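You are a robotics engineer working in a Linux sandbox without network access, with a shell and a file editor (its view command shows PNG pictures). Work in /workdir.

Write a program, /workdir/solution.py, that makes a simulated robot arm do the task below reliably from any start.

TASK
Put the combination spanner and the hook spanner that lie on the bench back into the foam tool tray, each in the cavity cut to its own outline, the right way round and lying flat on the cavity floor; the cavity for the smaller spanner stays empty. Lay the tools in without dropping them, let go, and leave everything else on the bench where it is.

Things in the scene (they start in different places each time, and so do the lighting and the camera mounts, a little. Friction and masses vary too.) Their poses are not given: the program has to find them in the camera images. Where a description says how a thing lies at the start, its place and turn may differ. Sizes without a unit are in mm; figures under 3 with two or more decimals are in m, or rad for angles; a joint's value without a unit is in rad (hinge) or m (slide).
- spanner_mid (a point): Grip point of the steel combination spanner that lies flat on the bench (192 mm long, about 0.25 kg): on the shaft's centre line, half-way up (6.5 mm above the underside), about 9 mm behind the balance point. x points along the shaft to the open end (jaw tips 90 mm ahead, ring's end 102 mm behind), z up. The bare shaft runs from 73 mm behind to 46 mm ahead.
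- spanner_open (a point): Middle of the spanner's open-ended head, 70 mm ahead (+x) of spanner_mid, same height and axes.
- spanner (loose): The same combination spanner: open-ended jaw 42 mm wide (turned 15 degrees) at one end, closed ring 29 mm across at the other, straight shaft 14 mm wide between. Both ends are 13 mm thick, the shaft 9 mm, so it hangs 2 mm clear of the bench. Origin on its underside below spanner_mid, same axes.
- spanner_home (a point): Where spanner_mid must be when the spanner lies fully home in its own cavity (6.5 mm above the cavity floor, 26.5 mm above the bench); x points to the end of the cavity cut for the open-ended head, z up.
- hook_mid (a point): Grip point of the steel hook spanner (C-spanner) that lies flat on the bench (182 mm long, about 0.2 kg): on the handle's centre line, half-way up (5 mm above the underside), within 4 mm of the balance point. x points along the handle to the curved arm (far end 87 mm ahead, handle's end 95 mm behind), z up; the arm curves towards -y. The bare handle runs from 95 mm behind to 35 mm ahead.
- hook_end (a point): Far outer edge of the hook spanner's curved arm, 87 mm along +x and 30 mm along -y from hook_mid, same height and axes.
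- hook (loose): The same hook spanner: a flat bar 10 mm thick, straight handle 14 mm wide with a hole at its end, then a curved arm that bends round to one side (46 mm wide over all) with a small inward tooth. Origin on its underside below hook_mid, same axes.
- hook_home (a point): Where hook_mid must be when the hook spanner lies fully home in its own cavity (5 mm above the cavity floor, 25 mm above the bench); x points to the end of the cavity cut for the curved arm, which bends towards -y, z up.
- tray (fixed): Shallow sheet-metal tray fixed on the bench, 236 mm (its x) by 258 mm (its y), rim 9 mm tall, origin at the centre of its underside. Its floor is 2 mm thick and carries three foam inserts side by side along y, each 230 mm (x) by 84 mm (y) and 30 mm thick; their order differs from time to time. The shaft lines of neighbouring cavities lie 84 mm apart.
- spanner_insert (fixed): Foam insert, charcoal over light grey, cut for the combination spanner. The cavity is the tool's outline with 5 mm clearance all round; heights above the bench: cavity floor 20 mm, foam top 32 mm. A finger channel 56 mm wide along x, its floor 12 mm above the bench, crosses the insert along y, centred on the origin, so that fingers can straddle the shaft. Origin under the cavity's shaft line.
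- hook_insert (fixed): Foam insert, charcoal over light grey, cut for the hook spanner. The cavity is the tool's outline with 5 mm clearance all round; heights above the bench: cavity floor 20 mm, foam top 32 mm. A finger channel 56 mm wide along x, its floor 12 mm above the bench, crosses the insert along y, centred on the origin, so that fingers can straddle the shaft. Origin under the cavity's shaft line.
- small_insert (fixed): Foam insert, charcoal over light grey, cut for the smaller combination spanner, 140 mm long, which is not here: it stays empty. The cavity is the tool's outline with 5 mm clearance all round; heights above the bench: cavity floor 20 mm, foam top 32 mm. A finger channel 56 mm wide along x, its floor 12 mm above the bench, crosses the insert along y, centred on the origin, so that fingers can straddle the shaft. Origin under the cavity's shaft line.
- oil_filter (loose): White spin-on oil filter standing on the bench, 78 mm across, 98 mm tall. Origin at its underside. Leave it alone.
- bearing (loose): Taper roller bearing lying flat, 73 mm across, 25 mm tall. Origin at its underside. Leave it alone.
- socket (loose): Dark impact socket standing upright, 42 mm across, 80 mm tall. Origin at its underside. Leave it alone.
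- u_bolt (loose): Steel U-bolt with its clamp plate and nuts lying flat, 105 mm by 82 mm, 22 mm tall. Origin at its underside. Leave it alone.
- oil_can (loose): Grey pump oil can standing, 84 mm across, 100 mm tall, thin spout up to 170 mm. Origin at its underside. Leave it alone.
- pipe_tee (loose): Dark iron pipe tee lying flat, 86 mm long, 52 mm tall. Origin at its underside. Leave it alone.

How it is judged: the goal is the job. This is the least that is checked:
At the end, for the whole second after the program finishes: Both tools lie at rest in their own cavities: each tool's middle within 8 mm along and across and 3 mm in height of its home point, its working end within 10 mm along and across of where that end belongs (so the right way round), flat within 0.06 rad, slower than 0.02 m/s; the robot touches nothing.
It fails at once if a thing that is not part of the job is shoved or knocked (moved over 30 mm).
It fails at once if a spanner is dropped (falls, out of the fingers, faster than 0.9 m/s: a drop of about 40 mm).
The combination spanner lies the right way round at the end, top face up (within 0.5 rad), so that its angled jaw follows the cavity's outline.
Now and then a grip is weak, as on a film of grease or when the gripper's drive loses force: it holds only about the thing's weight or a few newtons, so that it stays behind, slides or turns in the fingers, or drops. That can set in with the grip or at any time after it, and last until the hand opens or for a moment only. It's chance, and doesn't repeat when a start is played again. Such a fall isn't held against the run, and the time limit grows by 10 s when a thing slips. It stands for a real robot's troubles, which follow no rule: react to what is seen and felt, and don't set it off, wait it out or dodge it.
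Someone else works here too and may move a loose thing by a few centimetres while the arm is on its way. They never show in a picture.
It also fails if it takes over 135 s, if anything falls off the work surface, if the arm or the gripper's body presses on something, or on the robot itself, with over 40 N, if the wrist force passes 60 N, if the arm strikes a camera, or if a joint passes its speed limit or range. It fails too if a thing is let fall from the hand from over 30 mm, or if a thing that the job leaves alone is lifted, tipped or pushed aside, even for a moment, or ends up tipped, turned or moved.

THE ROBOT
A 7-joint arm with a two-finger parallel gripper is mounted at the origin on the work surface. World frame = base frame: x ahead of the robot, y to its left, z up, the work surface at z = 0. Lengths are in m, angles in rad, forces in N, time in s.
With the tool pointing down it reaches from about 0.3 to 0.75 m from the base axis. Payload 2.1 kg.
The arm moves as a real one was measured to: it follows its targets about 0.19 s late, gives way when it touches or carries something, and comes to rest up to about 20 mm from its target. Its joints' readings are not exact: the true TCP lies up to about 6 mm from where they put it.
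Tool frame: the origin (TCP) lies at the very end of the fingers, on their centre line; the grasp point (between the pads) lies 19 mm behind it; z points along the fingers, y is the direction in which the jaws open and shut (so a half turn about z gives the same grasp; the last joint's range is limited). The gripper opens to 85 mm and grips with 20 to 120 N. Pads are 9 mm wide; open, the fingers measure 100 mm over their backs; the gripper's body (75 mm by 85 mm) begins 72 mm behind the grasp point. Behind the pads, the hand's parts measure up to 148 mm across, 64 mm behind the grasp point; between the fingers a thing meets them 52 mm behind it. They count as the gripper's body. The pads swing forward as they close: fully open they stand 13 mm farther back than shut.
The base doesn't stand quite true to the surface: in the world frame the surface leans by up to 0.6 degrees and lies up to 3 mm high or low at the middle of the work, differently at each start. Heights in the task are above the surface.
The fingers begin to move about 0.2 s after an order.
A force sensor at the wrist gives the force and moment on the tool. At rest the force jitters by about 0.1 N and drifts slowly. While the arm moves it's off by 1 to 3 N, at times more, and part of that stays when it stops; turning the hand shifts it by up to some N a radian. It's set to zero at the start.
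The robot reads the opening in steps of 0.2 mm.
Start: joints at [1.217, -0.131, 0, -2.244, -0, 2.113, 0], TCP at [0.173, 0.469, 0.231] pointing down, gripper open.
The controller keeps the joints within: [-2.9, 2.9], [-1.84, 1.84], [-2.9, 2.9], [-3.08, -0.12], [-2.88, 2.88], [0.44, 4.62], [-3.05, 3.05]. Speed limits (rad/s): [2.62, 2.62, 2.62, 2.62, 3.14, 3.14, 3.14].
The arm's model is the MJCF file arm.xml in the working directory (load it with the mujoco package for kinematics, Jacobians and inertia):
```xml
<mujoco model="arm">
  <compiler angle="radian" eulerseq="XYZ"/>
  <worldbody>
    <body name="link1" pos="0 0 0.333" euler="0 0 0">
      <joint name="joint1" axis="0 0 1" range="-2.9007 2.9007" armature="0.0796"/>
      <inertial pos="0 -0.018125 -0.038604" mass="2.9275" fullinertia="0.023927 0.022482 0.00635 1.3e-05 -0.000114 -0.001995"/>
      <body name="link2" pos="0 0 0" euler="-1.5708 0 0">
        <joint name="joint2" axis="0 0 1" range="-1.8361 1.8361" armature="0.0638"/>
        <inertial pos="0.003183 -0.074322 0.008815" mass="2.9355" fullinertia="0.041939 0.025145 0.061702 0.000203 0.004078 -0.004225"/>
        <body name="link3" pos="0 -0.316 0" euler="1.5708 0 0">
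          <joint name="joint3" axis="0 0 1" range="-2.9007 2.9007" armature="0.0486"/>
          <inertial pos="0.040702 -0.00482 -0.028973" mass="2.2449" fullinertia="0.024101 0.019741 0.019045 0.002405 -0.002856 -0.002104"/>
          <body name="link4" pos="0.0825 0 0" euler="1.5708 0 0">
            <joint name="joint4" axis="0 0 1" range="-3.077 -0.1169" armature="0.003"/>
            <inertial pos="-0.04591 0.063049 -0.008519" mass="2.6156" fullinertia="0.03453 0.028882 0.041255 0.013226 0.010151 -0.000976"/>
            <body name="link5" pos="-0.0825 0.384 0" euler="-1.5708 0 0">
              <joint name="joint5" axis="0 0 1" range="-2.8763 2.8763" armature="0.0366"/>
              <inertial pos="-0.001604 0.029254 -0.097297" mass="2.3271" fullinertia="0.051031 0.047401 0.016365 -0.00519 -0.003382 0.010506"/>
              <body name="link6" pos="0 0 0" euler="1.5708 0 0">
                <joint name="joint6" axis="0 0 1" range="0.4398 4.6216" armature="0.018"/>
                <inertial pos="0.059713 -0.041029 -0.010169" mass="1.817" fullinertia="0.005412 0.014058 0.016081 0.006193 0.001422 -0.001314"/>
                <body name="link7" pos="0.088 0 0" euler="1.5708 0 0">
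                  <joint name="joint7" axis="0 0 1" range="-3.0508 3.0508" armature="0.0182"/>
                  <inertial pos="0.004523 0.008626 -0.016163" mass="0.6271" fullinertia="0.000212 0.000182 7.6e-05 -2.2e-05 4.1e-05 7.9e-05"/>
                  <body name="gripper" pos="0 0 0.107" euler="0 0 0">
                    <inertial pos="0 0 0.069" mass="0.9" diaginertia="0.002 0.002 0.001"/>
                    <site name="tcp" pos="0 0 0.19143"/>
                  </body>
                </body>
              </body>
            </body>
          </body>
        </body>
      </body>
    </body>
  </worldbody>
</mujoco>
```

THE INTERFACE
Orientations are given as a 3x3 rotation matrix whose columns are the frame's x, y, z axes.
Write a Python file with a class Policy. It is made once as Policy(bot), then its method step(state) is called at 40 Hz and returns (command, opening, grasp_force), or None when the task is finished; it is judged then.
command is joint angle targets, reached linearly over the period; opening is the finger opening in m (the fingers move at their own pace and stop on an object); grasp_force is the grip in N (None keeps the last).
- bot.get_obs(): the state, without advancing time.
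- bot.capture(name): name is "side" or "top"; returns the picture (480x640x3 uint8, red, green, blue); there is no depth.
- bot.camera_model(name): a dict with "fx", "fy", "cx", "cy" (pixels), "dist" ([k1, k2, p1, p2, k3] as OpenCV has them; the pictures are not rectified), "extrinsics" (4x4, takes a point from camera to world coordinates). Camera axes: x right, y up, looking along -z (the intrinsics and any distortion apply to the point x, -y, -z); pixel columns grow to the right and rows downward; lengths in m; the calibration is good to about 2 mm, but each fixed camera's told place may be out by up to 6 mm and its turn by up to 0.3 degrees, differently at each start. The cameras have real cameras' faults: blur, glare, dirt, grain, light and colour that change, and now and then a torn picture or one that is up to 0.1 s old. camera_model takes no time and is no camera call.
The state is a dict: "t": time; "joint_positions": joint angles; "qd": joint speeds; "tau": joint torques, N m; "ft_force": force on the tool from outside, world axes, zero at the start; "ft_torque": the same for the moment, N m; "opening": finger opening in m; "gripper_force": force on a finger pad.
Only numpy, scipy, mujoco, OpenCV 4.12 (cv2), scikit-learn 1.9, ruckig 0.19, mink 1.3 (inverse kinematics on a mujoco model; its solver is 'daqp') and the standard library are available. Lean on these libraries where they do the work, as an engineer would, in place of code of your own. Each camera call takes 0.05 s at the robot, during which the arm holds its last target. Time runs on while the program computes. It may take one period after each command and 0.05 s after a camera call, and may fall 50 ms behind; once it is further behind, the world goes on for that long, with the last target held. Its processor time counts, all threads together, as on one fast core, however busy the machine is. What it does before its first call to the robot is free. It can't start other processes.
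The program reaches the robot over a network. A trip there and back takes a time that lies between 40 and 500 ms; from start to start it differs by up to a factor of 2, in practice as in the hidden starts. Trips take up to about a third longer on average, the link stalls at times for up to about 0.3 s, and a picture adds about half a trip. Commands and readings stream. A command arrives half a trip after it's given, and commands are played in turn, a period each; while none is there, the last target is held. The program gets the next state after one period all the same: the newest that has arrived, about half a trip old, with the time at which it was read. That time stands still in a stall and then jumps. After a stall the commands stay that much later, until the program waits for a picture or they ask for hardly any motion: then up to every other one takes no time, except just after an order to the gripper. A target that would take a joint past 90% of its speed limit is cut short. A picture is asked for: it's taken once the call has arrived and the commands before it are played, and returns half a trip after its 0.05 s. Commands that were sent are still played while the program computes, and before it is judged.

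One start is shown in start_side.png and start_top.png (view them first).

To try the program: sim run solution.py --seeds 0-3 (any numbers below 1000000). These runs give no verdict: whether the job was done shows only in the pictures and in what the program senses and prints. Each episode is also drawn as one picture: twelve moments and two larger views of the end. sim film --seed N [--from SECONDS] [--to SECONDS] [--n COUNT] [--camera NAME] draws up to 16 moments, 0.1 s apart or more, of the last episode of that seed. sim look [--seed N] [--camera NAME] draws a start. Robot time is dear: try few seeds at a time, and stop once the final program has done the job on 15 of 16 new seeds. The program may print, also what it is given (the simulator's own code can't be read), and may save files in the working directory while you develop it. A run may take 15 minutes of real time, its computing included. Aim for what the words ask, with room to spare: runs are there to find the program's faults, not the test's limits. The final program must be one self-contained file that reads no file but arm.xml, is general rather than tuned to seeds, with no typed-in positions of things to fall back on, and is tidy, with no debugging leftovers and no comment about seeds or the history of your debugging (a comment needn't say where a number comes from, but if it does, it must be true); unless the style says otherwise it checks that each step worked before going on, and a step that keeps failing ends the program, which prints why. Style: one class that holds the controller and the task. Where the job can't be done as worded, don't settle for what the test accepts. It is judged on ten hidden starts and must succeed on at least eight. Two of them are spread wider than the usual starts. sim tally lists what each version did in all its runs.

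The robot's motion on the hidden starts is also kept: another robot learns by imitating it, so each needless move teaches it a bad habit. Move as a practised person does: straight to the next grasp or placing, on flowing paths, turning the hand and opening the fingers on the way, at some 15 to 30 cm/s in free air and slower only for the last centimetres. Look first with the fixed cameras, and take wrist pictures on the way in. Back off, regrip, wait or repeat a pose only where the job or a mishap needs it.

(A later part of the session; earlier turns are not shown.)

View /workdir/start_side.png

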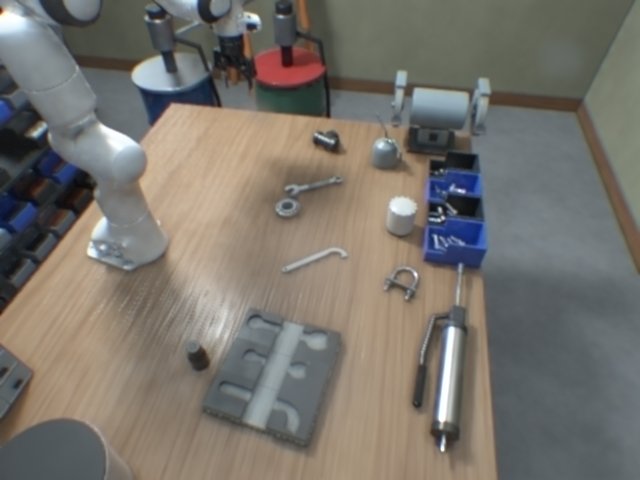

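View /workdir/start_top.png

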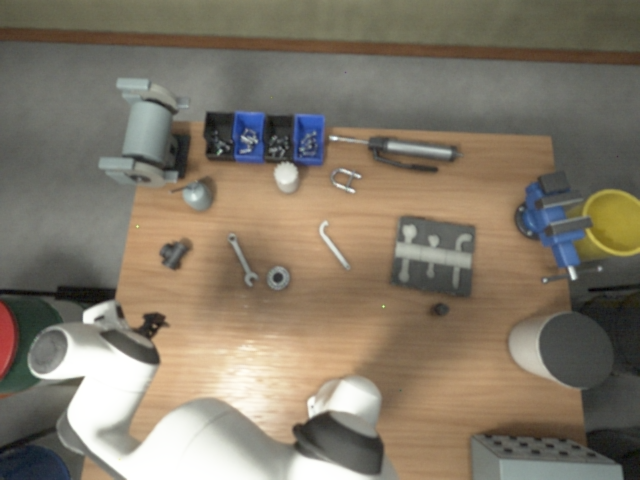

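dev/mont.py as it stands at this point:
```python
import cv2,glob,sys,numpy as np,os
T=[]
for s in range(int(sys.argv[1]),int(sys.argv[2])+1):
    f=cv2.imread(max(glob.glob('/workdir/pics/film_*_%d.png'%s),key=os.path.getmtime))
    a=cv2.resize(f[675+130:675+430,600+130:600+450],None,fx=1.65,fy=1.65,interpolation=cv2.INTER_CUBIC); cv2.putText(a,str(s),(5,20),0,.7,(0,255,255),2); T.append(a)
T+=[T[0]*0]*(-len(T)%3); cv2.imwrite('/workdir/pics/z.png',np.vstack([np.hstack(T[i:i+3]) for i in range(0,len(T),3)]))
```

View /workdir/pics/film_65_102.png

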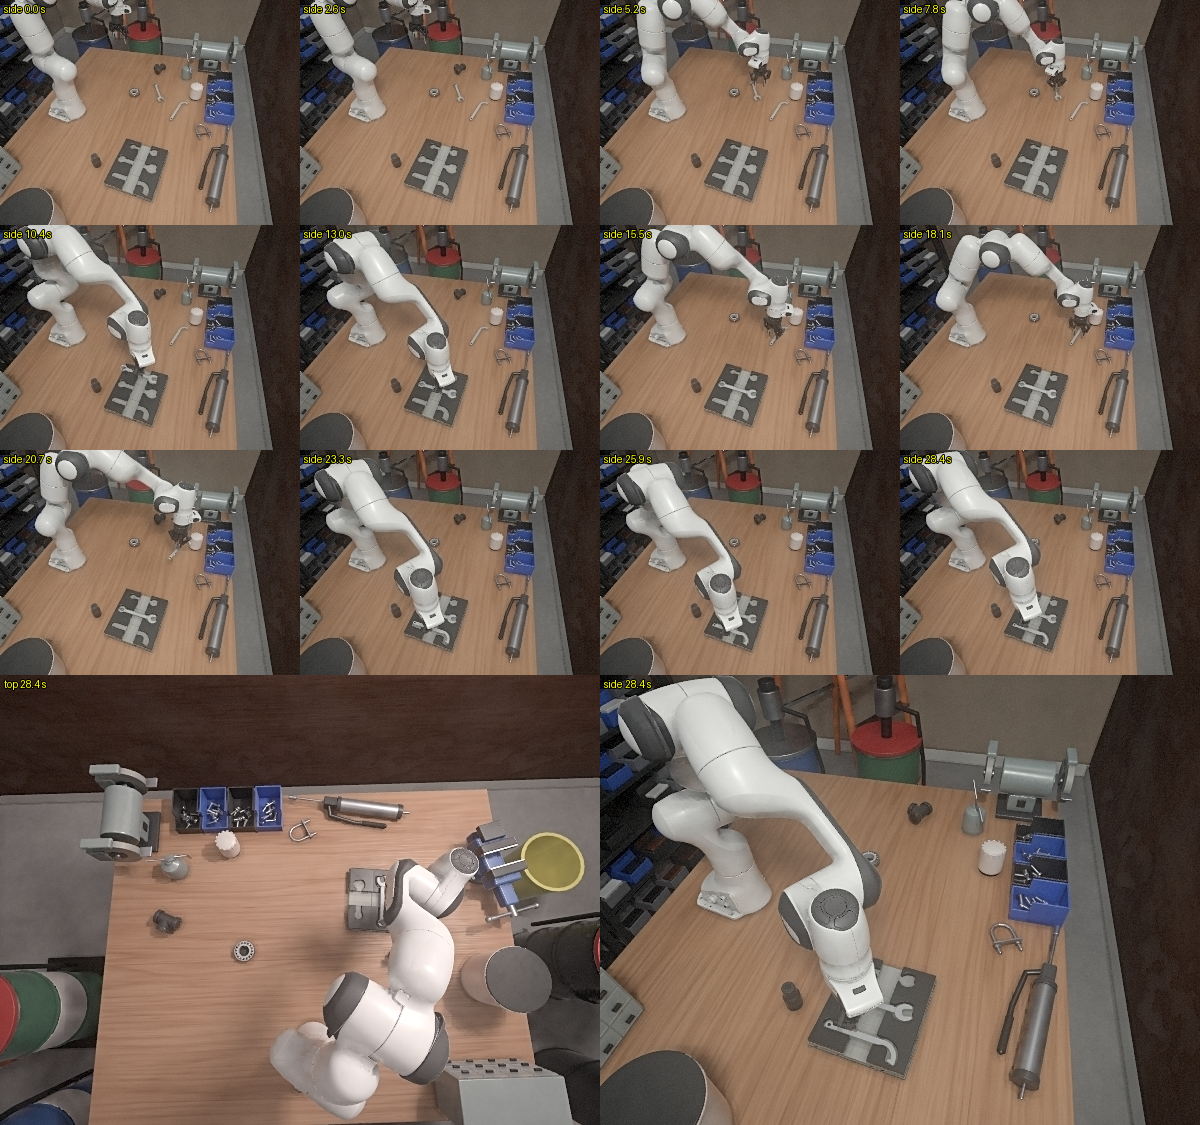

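```bash
cd /workdir; md5sum solution.py; sim run solution.py --seeds 300-303
```

```text
8fd5ae9233cf5d2dcf4e0a24d8ca1463  solution.py
seed 300: ran (28.57 s, 1.9 s of it while the program computed)
  peaks (forces smoothed over 0.04 s; joint_speed as a share of its limit): {'wrist_N': 14.08, 'joint_speed': 0.66}; upsets: ['spanner was moved 15 mm at 4.0 s']
  printed:
    17.1 s: the spanner is home, its ends within 1.5 mm along and 0.5 mm across
    27.0 s: the hook is home, its ends within 1.3 mm along and 1.2 mm across
    27.0 s: both tools lie in their cavities
seed 301: ran (32.67 s, 2.03 s of it while the program computed)
  peaks (forces smoothed over 0.04 s; joint_speed as a share of its limit): {'wrist_N': 9.51, 'joint_speed': 0.43}; upsets: ['spanner was moved 23 mm at 5.2 s']
  printed:
    18.7 s: the spanner is home, its ends within 2.2 mm along and 2.0 mm across
    31.0 s: the hook is home, its ends within 1.4 mm along and 1.4 mm across
    31.0 s: both tools lie in their cavities
seed 302: ran (28.31 s, 1.73 s of it while the program computed)
  peaks (forces smoothed over 0.04 s; joint_speed as a share of its limit): {'wrist_N': 9.74, 'joint_speed': 0.45}; upsets: ['spanner was moved 35 mm at 3.5 s']
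  printed:
    15.7 s: the spanner is home, its ends within 1.7 mm along and 0.7 mm across
    26.7 s: the hook is home, its ends within 1.4 mm along and 2.8 mm across
    26.7 s: both tools lie in their cavities
seed 303: ran (29.37 s, 2.04 s of it while the program computed)
  peaks (forces smoothed over 0.04 s; joint_speed as a share of its limit): {'wrist_N': 10.86, 'joint_speed': 0.67}
  printed:
    17.3 s: the spanner is home, its ends within 1.4 mm along and 1.9 mm across
    27.9 s: the hook is home, its ends within 1.6 mm along and 1.1 mm across
    27.9 s: both tools lie in their cavities
seed 300 drawn, picture: /workdir/pics/film_69_300.png
seed 301 drawn, picture: /workdir/pics/film_69_301.png
seed 302 drawn, picture: /workdir/pics/film_69_302.png
seed 303 drawn, picture: /workdir/pics/film_69_303.png
4 run
```

```bash
cd /workdir; sim run solution.py --seeds 304-307
```

```text
seed 304: ran (27.29 s, 1.82 s of it while the program computed)
  peaks (forces smoothed over 0.04 s; joint_speed as a share of its limit): {'wrist_N': 11.19, 'joint_speed': 0.48}
  printed:
    15.5 s: the spanner is home, its ends within 2.1 mm along and 0.8 mm across
    25.8 s: the hook is home, its ends within 2.6 mm along and 0.8 mm across
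    25.8 s: both tools lie in their cavities
seed 305: ran (30.33 s, 1.81 s of it while the program computed)
  peaks (forces smoothed over 0.04 s; joint_speed as a share of its limit): {'wrist_N': 10.0, 'joint_speed': 0.62}; upsets: ['spanner was moved 32 mm at 4.7 s']
  printed:
    17.9 s: the hook is home, its ends within 0.2 mm along and 3.6 mm across
    28.7 s: the spanner is home, its ends within 1.9 mm along and 1.2 mm across
    28.7 s: both tools lie in their cavities
seed 306: ran (31.27 s, 1.97 s of it while the program computed)
  peaks (forces smoothed over 0.04 s; joint_speed as a share of its limit): {'wrist_N': 10.83, 'joint_speed': 0.35}; upsets: ['spanner was moved 31 mm at 4.3 s']
  printed:
    19.1 s: the spanner is home, its ends within 0.4 mm along and 1.2 mm across
    29.7 s: the hook is home, its ends within 0.5 mm along and 0.6 mm across
    29.7 s: both tools lie in their cavities
seed 307: ran (30.39 s, 2.04 s of it while the program computed)
  peaks (forces smoothed over 0.04 s; joint_speed as a share of its limit): {'wrist_N': 12.33, 'joint_speed': 0.51}
  printed:
    17.2 s: the spanner is home, its ends within 0.9 mm along and 1.0 mm across
    28.8 s: the hook is home, its ends within 0.8 mm along and 0.8 mm across
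    28.8 s: both tools lie in their cavities
seed 304 drawn, picture: /workdir/pics/film_73_304.png
seed 305 drawn, picture: /workdir/pics/film_73_305.png
seed 306 drawn, picture: /workdir/pics/film_73_306.png
seed 307 drawn, picture: /workdir/pics/film_73_307.png
4 run
```

```bash
cd /workdir; python dev/mont.py 300 307
```

View /workdir/pics/z.png

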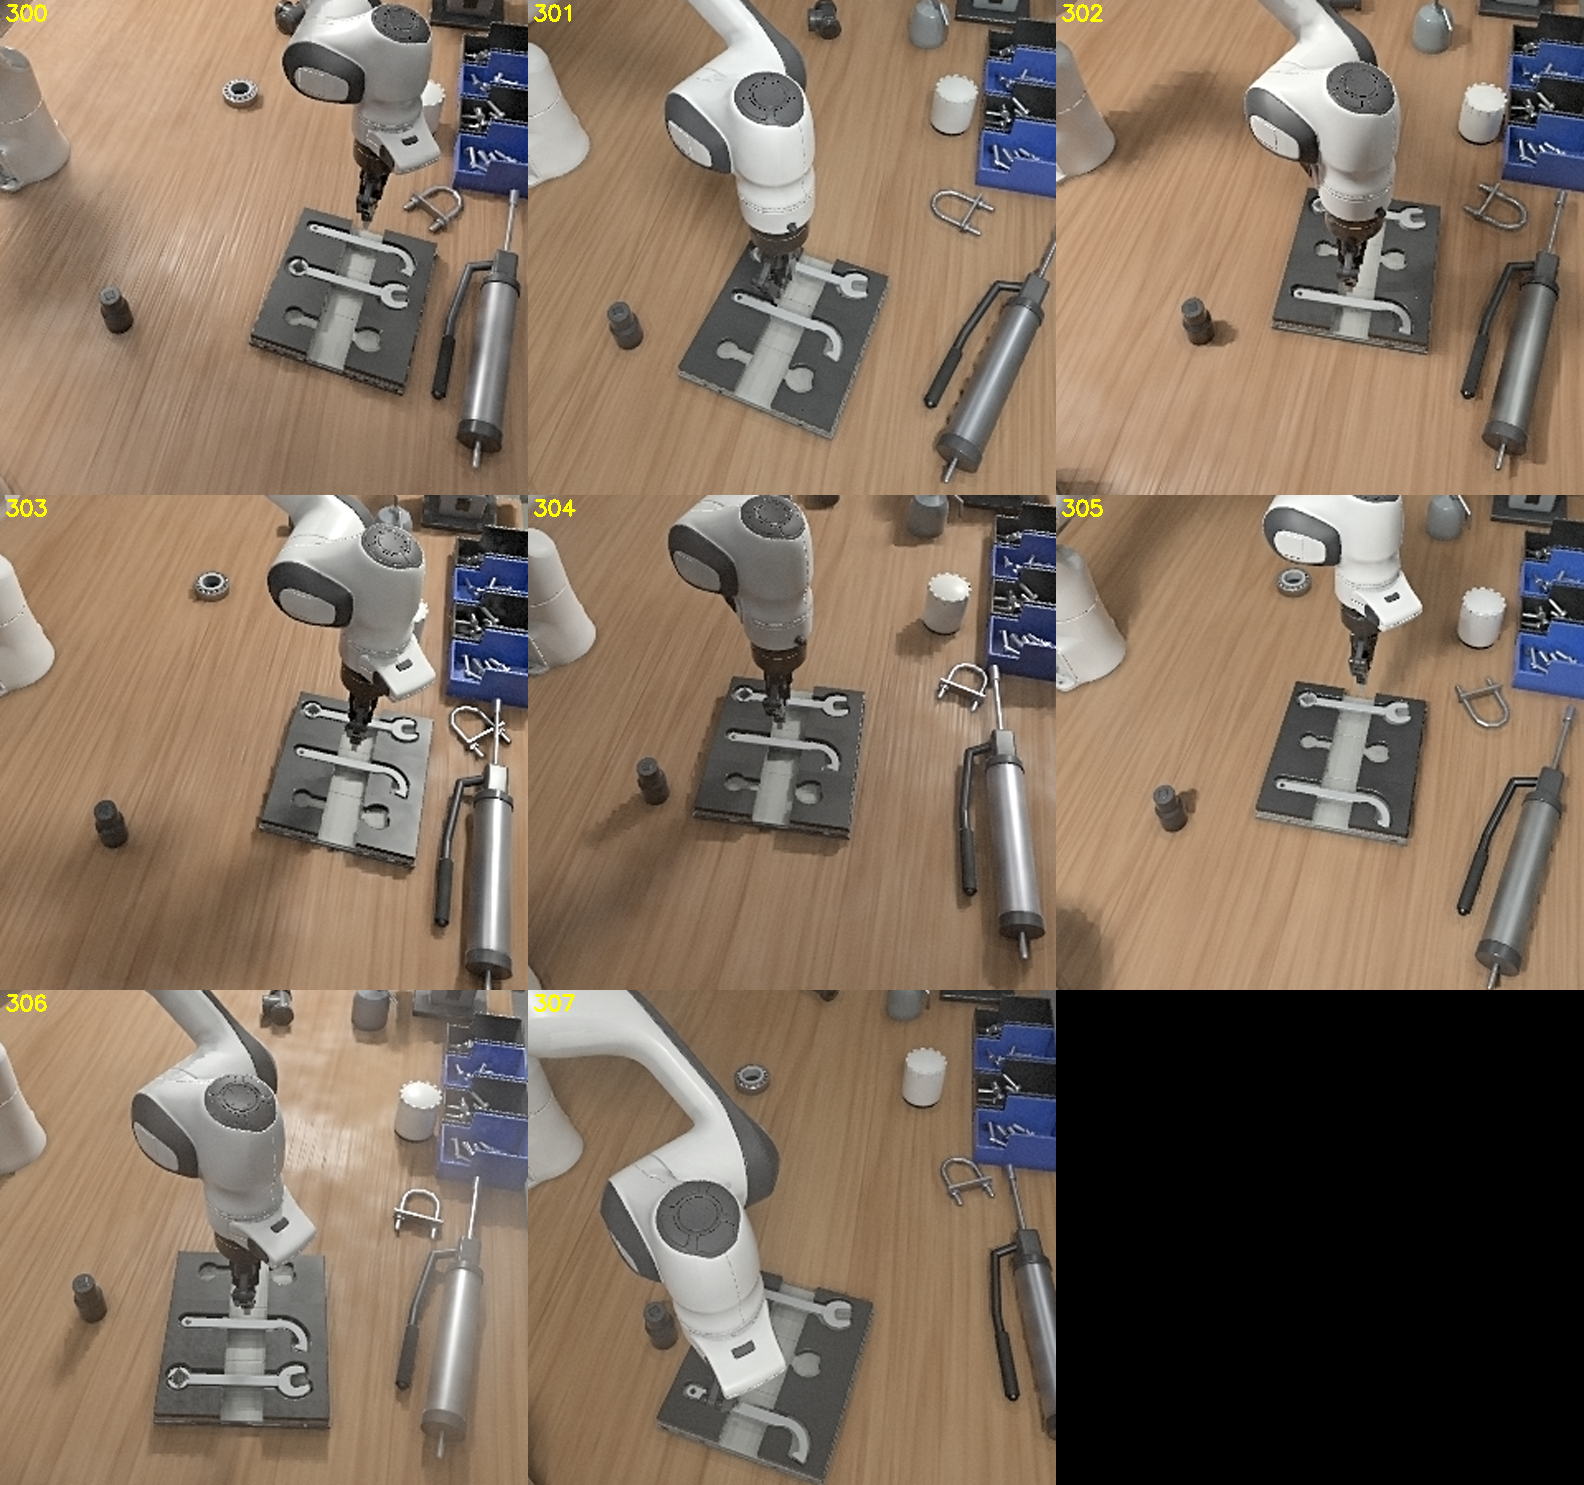

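```bash
cd /workdir; sim run solution.py --seeds 308-311
```

```text
seed 308: ran (28.28 s, 1.93 s of it while the program computed)
  peaks (forces smoothed over 0.04 s; joint_speed as a share of its limit): {'wrist_N': 10.96, 'joint_speed': 0.42}; upsets: ['spanner was moved 21 mm at 4.2 s']
  printed:
    15.8 s: the hook is home, its ends within 1.1 mm along and 3.4 mm across
    26.7 s: the spanner is home, its ends within 2.0 mm along and 2.1 mm across
    26.7 s: both tools lie in their cavities
seed 309: ran (32.37 s, 1.82 s of it while the program computed)
  peaks (forces smoothed over 0.04 s; joint_speed as a share of its limit): {'wrist_N': 13.21, 'joint_speed': 0.48}
  printed:
    20.4 s: the hook is home, its ends within 0.8 mm along and 3.6 mm across
    30.8 s: the spanner is home, its ends within 2.4 mm along and 1.2 mm across
    30.8 s: both tools lie in their cavities
seed 310: ran (29.46 s, 1.66 s of it while the program computed)
  peaks (forces smoothed over 0.04 s; joint_speed as a share of its limit): {'wrist_N': 10.78, 'joint_speed': 0.67}
  printed:
    17.4 s: the hook is home, its ends within 3.2 mm along and 0.9 mm across
    27.9 s: the spanner is home, its ends within 3.4 mm along and 2.0 mm across
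    27.9 s: both tools lie in their cavities
seed 311: ran (31.27 s, 1.85 s of it while the program computed)
  peaks (forces smoothed over 0.04 s; joint_speed as a share of its limit): {'wrist_N': 12.49, 'joint_speed': 0.32}
  printed:
    17.6 s: the hook is home, its ends within 1.3 mm along and 0.7 mm across
    29.7 s: the spanner is home, its ends within 1.5 mm along and 1.2 mm across
    29.7 s: both tools lie in their cavities
seed 308 drawn, picture: /workdir/pics/film_77_308.png
seed 309 drawn, picture: /workdir/pics/film_77_309.png
seed 310 drawn, picture: /workdir/pics/film_77_310.png
seed 311 drawn, picture: /workdir/pics/film_77_311.png
4 run
```

```bash
cd /workdir; sim run solution.py --seeds 312-315
```

```text
seed 312: ran (29.95 s, 1.99 s of it while the program computed)
  peaks (forces smoothed over 0.04 s; joint_speed as a share of its limit): {'wrist_N': 13.93, 'joint_speed': 0.47}; upsets: ['spanner was moved 31 mm at 10.0 s']
  printed:
    17.9 s: the hook is home, its ends within 0.6 mm along and 1.7 mm across
    28.4 s: the spanner is home, its ends within 1.2 mm along and 1.6 mm across
    28.4 s: both tools lie in their cavities
seed 313: ran (36.85 s, 1.99 s of it while the program computed)
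  peaks (forces smoothed over 0.04 s; joint_speed as a share of its limit): {'wrist_N': 9.95, 'joint_speed': 0.53}; upsets: ['spanner was moved 16 mm at 6.7 s']
  printed:
    17.5 s: the hook is home, its ends within 0.5 mm along and 3.5 mm across
    22.1 s: the spanner stayed behind
    35.2 s: the spanner is home, its ends within 2.7 mm along and 1.7 mm across
    35.2 s: both tools lie in their cavities
seed 314: ran (30.85 s, 1.94 s of it while the program computed)
  peaks (forces smoothed over 0.04 s; joint_speed as a share of its limit): {'wrist_N': 10.19, 'joint_speed': 0.23}; upsets: ['spanner was moved 18 mm at 4.3 s']
  printed:
    18.5 s: the spanner is home, its ends within 0.6 mm along and 0.7 mm across
    29.3 s: the hook is home, its ends within 0.1 mm along and 0.4 mm across
    29.3 s: both tools lie in their cavities
seed 315: ran (36.19 s, 2.3 s of it while the program computed)
  peaks (forces smoothed over 0.04 s; joint_speed as a share of its limit): {'wrist_N': 8.83, 'joint_speed': 0.65}
  printed:
    10.5 s: the hook stayed behind
    23.4 s: the hook is home, its ends within 1.2 mm along and 2.3 mm across
    34.7 s: the spanner is home, its ends within 0.8 mm along and 0.2 mm across
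    34.7 s: both tools lie in their cavities
seed 312 drawn, picture: /workdir/pics/film_81_312.png
seed 313 drawn, picture: /workdir/pics/film_81_313.png
seed 314 drawn, picture: /workdir/pics/film_81_314.png
seed 315 drawn, picture: /workdir/pics/film_81_315.png
4 run
```

```bash
cd /workdir; python dev/mont.py 308 315; sim tally | tail -30
```

View /workdir/pics/z.png

```text
versions 1-3: 12 runs
version 4, dev/logged.py: 2 runs, on seeds 2-3; peak wrist force 10 N, highest fall 0 mm, largest shift of a thing to be left alone 0 mm
version 5, dev/logged.py: 4 runs, on seeds 4-7; peak wrist force 12 N, highest fall 0 mm, largest shift of a thing to be left alone 0 mm
version 6, dev/logged.py: 4 runs, on seeds 10-13; peak wrist force 15 N, highest fall 0 mm, largest shift of a thing to be left alone 0 mm
version 7, dev/logged.py: 2 runs, on seeds 14-15; peak wrist force 13 N, highest fall 53 mm, largest shift of a thing to be left alone 0 mm
version 8, dev/logged.py: 2 runs, on seeds 16-17; peak wrist force 11 N, highest fall 1 mm, largest shift of a thing to be left alone 0 mm
version 9, dev/logged.py: 2 runs, on seeds 18-19; peak wrist force 14 N, highest fall 1 mm, largest shift of a thing to be left alone 0 mm
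version 10, dev/logged.py: 2 runs, on seeds 18-19; peak wrist force 24 N, highest fall 0 mm, largest shift of a thing to be left alone 0 mm
version 11, dev/logged.py: 1 runs, on seeds 19; peak wrist force 10 N, highest fall 0 mm, largest shift of a thing to be left alone 0 mm
version 12, solution.py: 8 runs, on seeds 100-107; peak wrist force 15 N, highest fall 4 mm, largest shift of a thing to be left alone 0 mm
version 13, dev/logged.py: 1 runs, on seeds 102; peak wrist force 0 N, highest fall 0 mm, largest shift of a thing to be left alone 0 mm
version 14, dev/grab.py: 24 runs, on seeds 200-223; peak wrist force 0 N, highest fall 0 mm, largest shift of a thing to be left alone 0 mm
version 15, solution.py as it stands: 17 runs, on seeds 102,300-315; peak wrist force 14 N, highest fall 19 mm, largest shift of a thing to be left alone 0 mm
```

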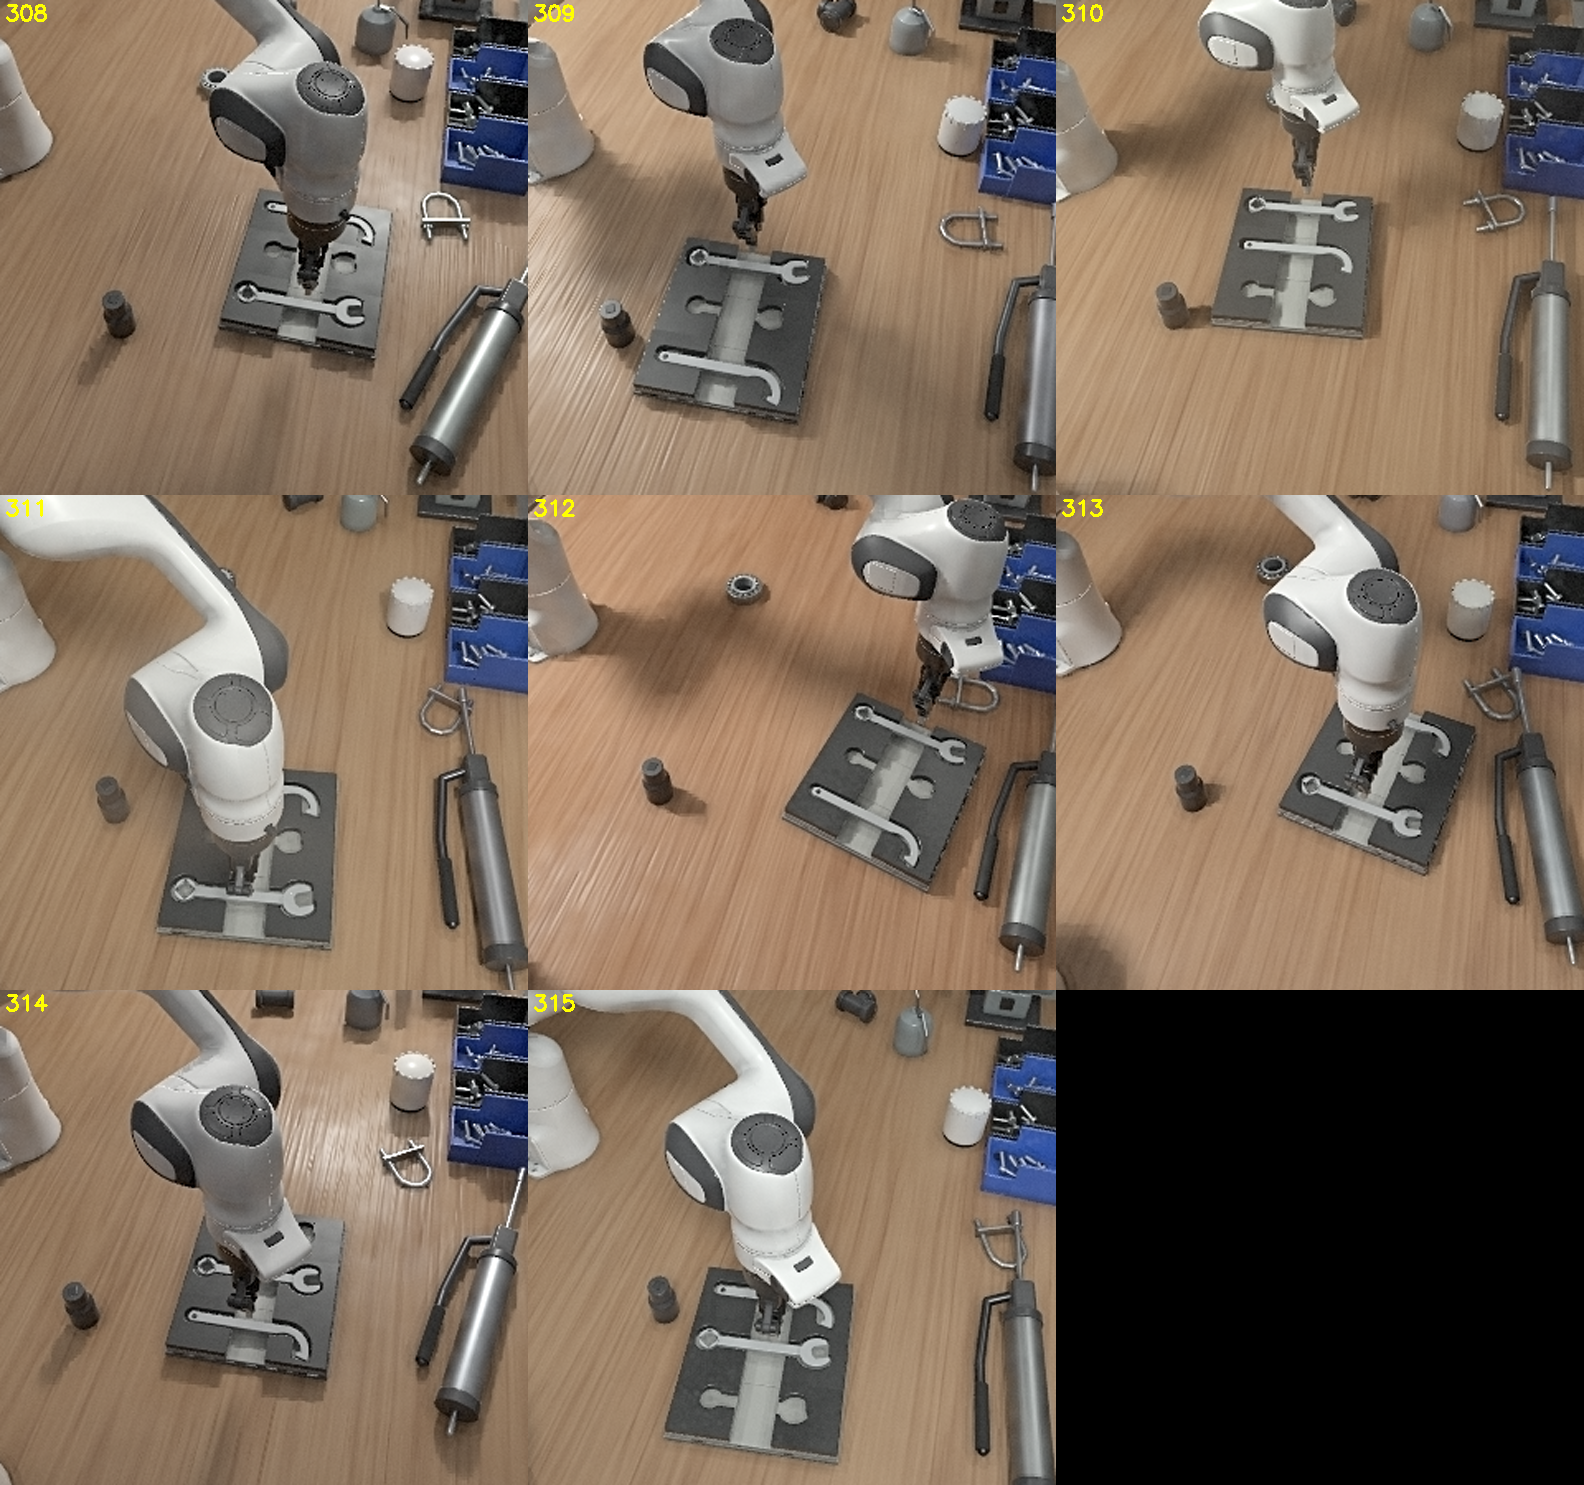

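```bash
cd /workdir; sim film --seed 313 --from 19.5 --to 24 --n 16 --camera side; sim film --seed 315 --from 7.5 --to 12 --n 16 --camera side; sim tally --help 2>&1 | head
```

```text
picture: /workdir/pics/part_2_313.png
picture: /workdir/pics/part_3_315.png
usage: sim tally [-h] [program]

positional arguments:
  program

options:
  -h, --help  show this help message and exit
```

View /workdir/pics/part_2_313.png

View /workdir/pics/part_3_315.png

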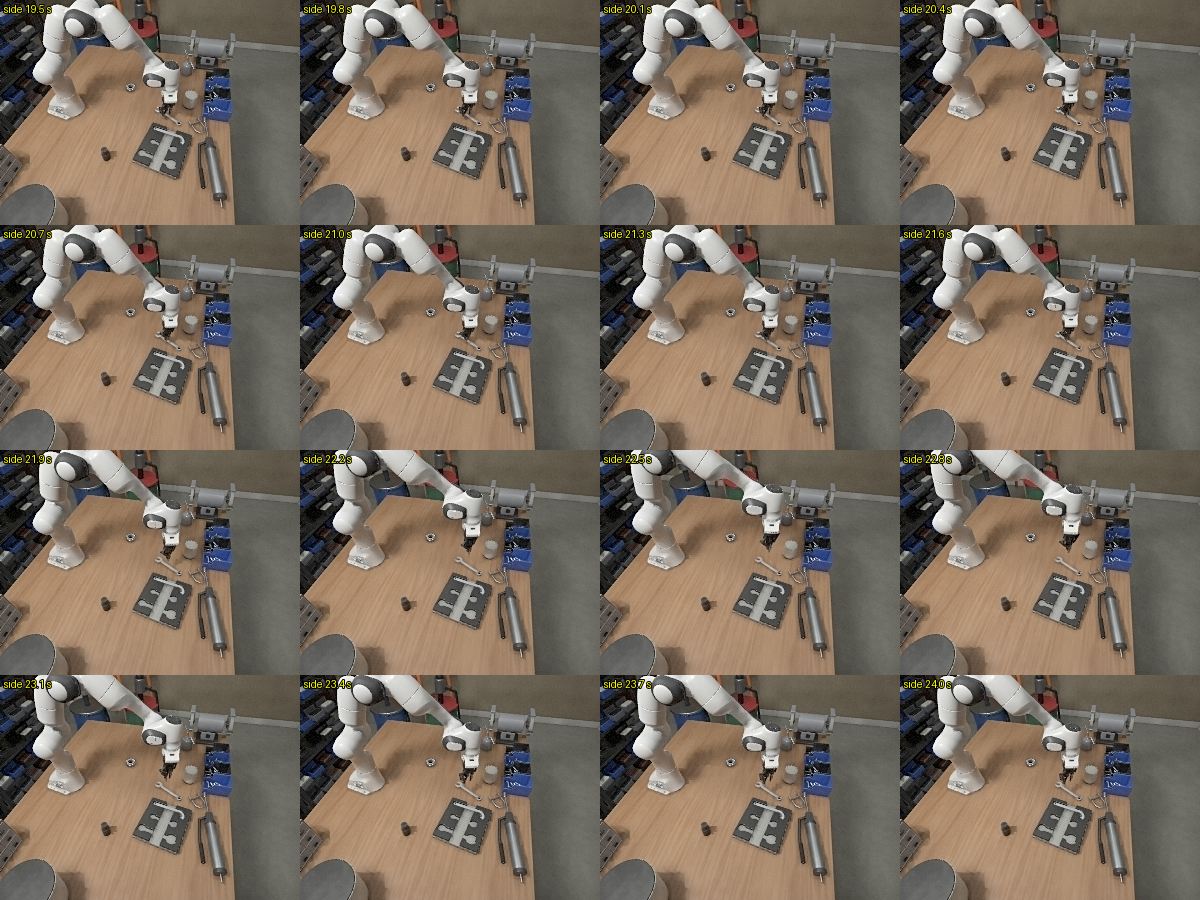

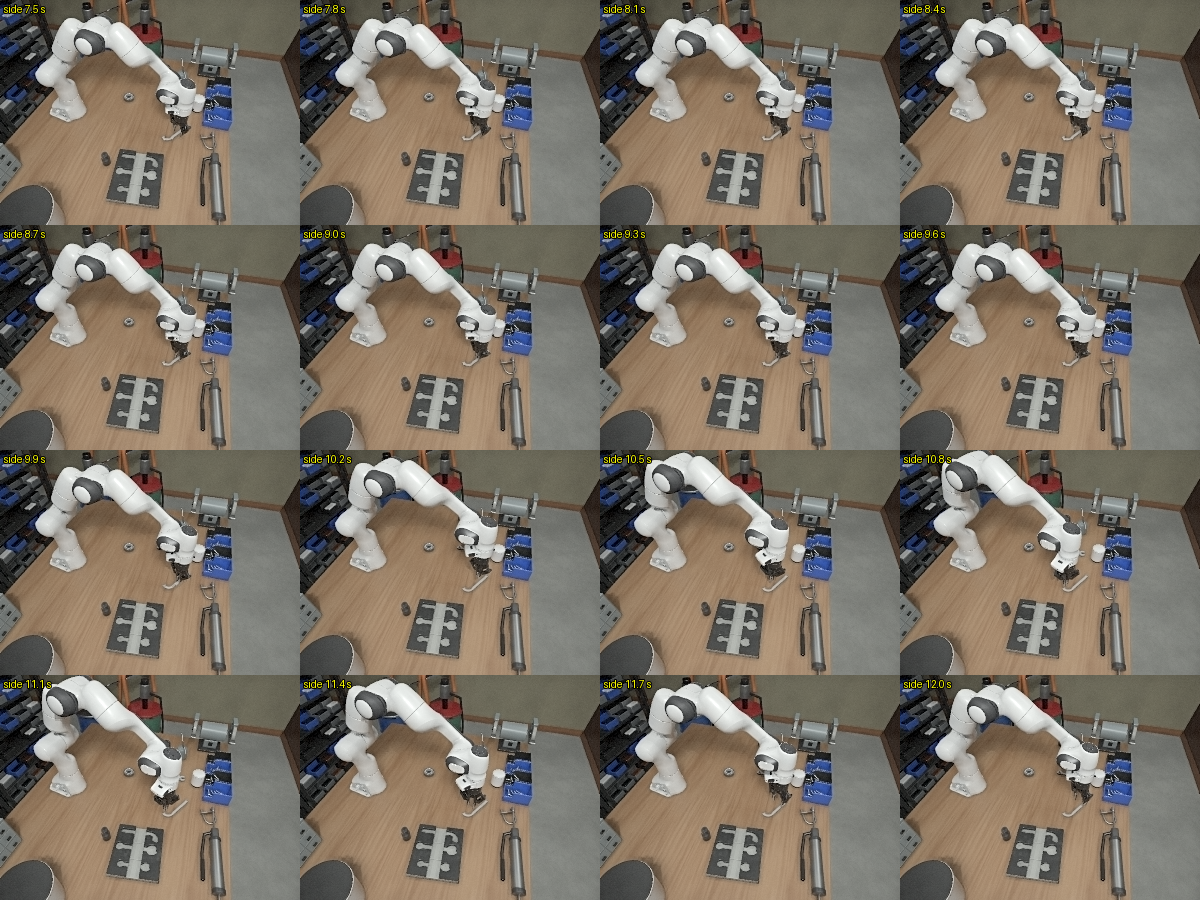

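```bash
cd /workdir; grep -h -o "upsets: .*" /tmp/bash_jobs.$UID/*/stdout | grep -v "^upsets: \['spanner was moved [0-9]* mm at [0-9.]* s'\]$" | sort | uniq | head; 
a=$(sim film --seed 313 --from 21.3 --to 22.0 --n 8 --camera side | sed 's/picture: //'); b=$(sim film --seed 315 --from 9.5 --to 10.2 --n 8 --camera side | sed 's/picture: //'); python - <<E
import cv2,numpy as np
rows=[]
for p,(cx,cy) in (("$a",(168,110)),("$b",(178,126))):
    f=cv2.imread(p); print(f.shape)
    w=f.shape[1]//4; h=w*3//4; s=w/300
    T=[]
    for i in range(8):
        t=f[(i//4)*h:(i//4+1)*h,(i%4)*w:(i%4+1)*w]
        T.append(cv2.resize(t[int((cy-28)*s):int((cy+22)*s),int((cx-25)*s):int((cx+25)*s)],(320,320),interpolation=cv2.INTER_CUBIC))
    rows+=[np.hstack(T[:4]),np.hstack(T[4:])]
cv2.imwrite('pics/z.png',np.vstack(rows))
E
```

View /workdir/pics/z.png

```text
(900, 1200, 3)
(900, 1200, 3)
```

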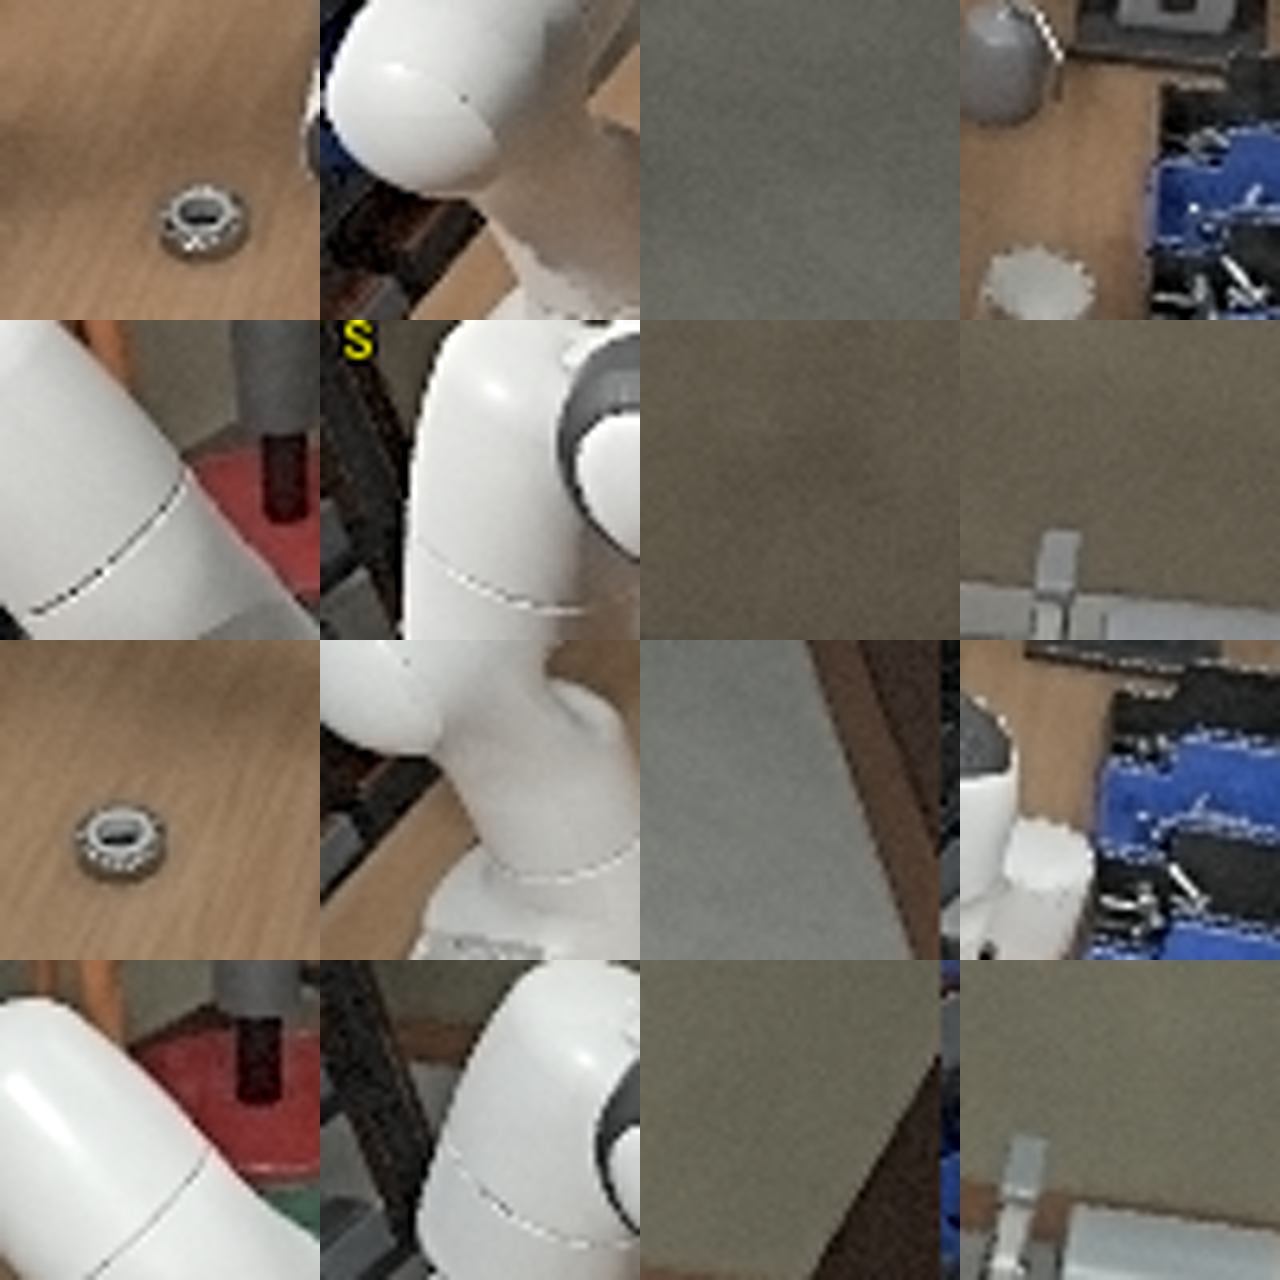

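```bash
cd /workdir; python - <<E
import cv2,numpy as np,glob,os
rows=[]
for seed,(cx,cy) in ((313,(168,110)),(315,(178,126))):
    f=cv2.imread(max(glob.glob('pics/part_*_%d.png'%seed),key=os.path.getmtime))
    w,h,s=400,300,4/3
    T=[]
    for i in range(8):
        t=f[(i//3)*h:(i//3+1)*h,(i%3)*w:(i%3+1)*w]
        T.append(cv2.resize(t[int((cy-28)*s):int((cy+22)*s),int((cx-25)*s):int((cx+25)*s)],(320,320),interpolation=cv2.INTER_CUBIC))
    rows+=[np.hstack(T[:4]),np.hstack(T[4:])]
cv2.imwrite('pics/z.png',np.vstack(rows))
E
md5sum solution.py; grep -n -i -E "seed|debug|dbg|todo:|open\(" solution.py
```

View /workdir/pics/z.png

```text
8fd5ae9233cf5d2dcf4e0a24d8ca1463  solution.py
142:        while todo:
```

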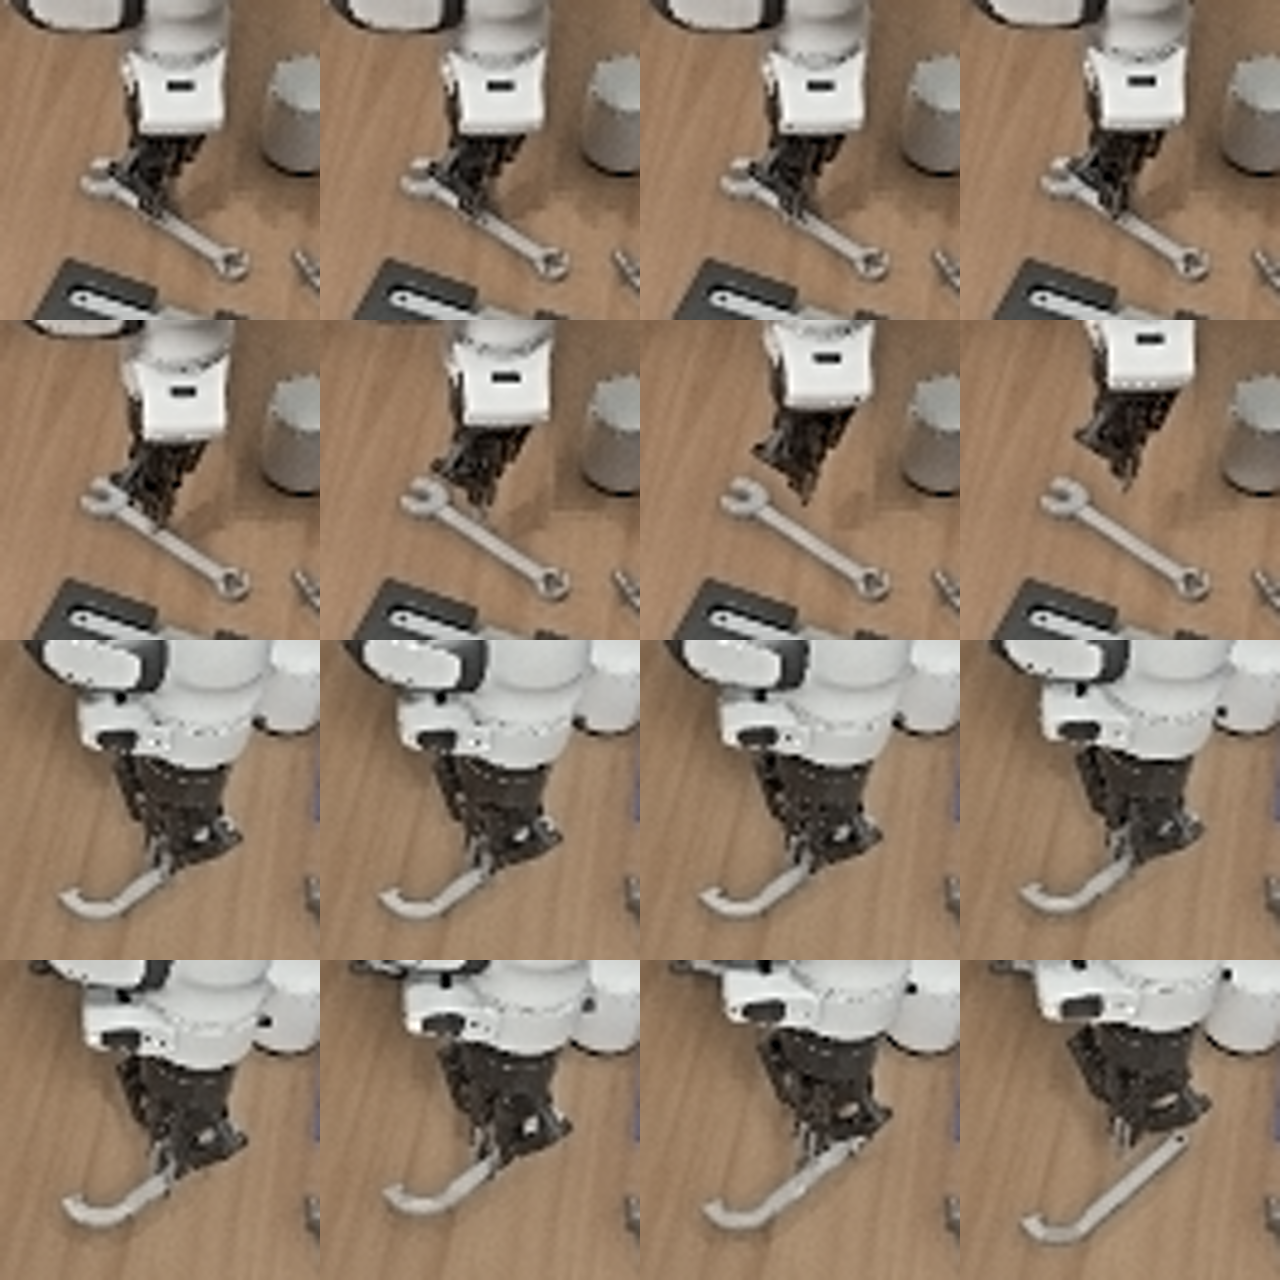

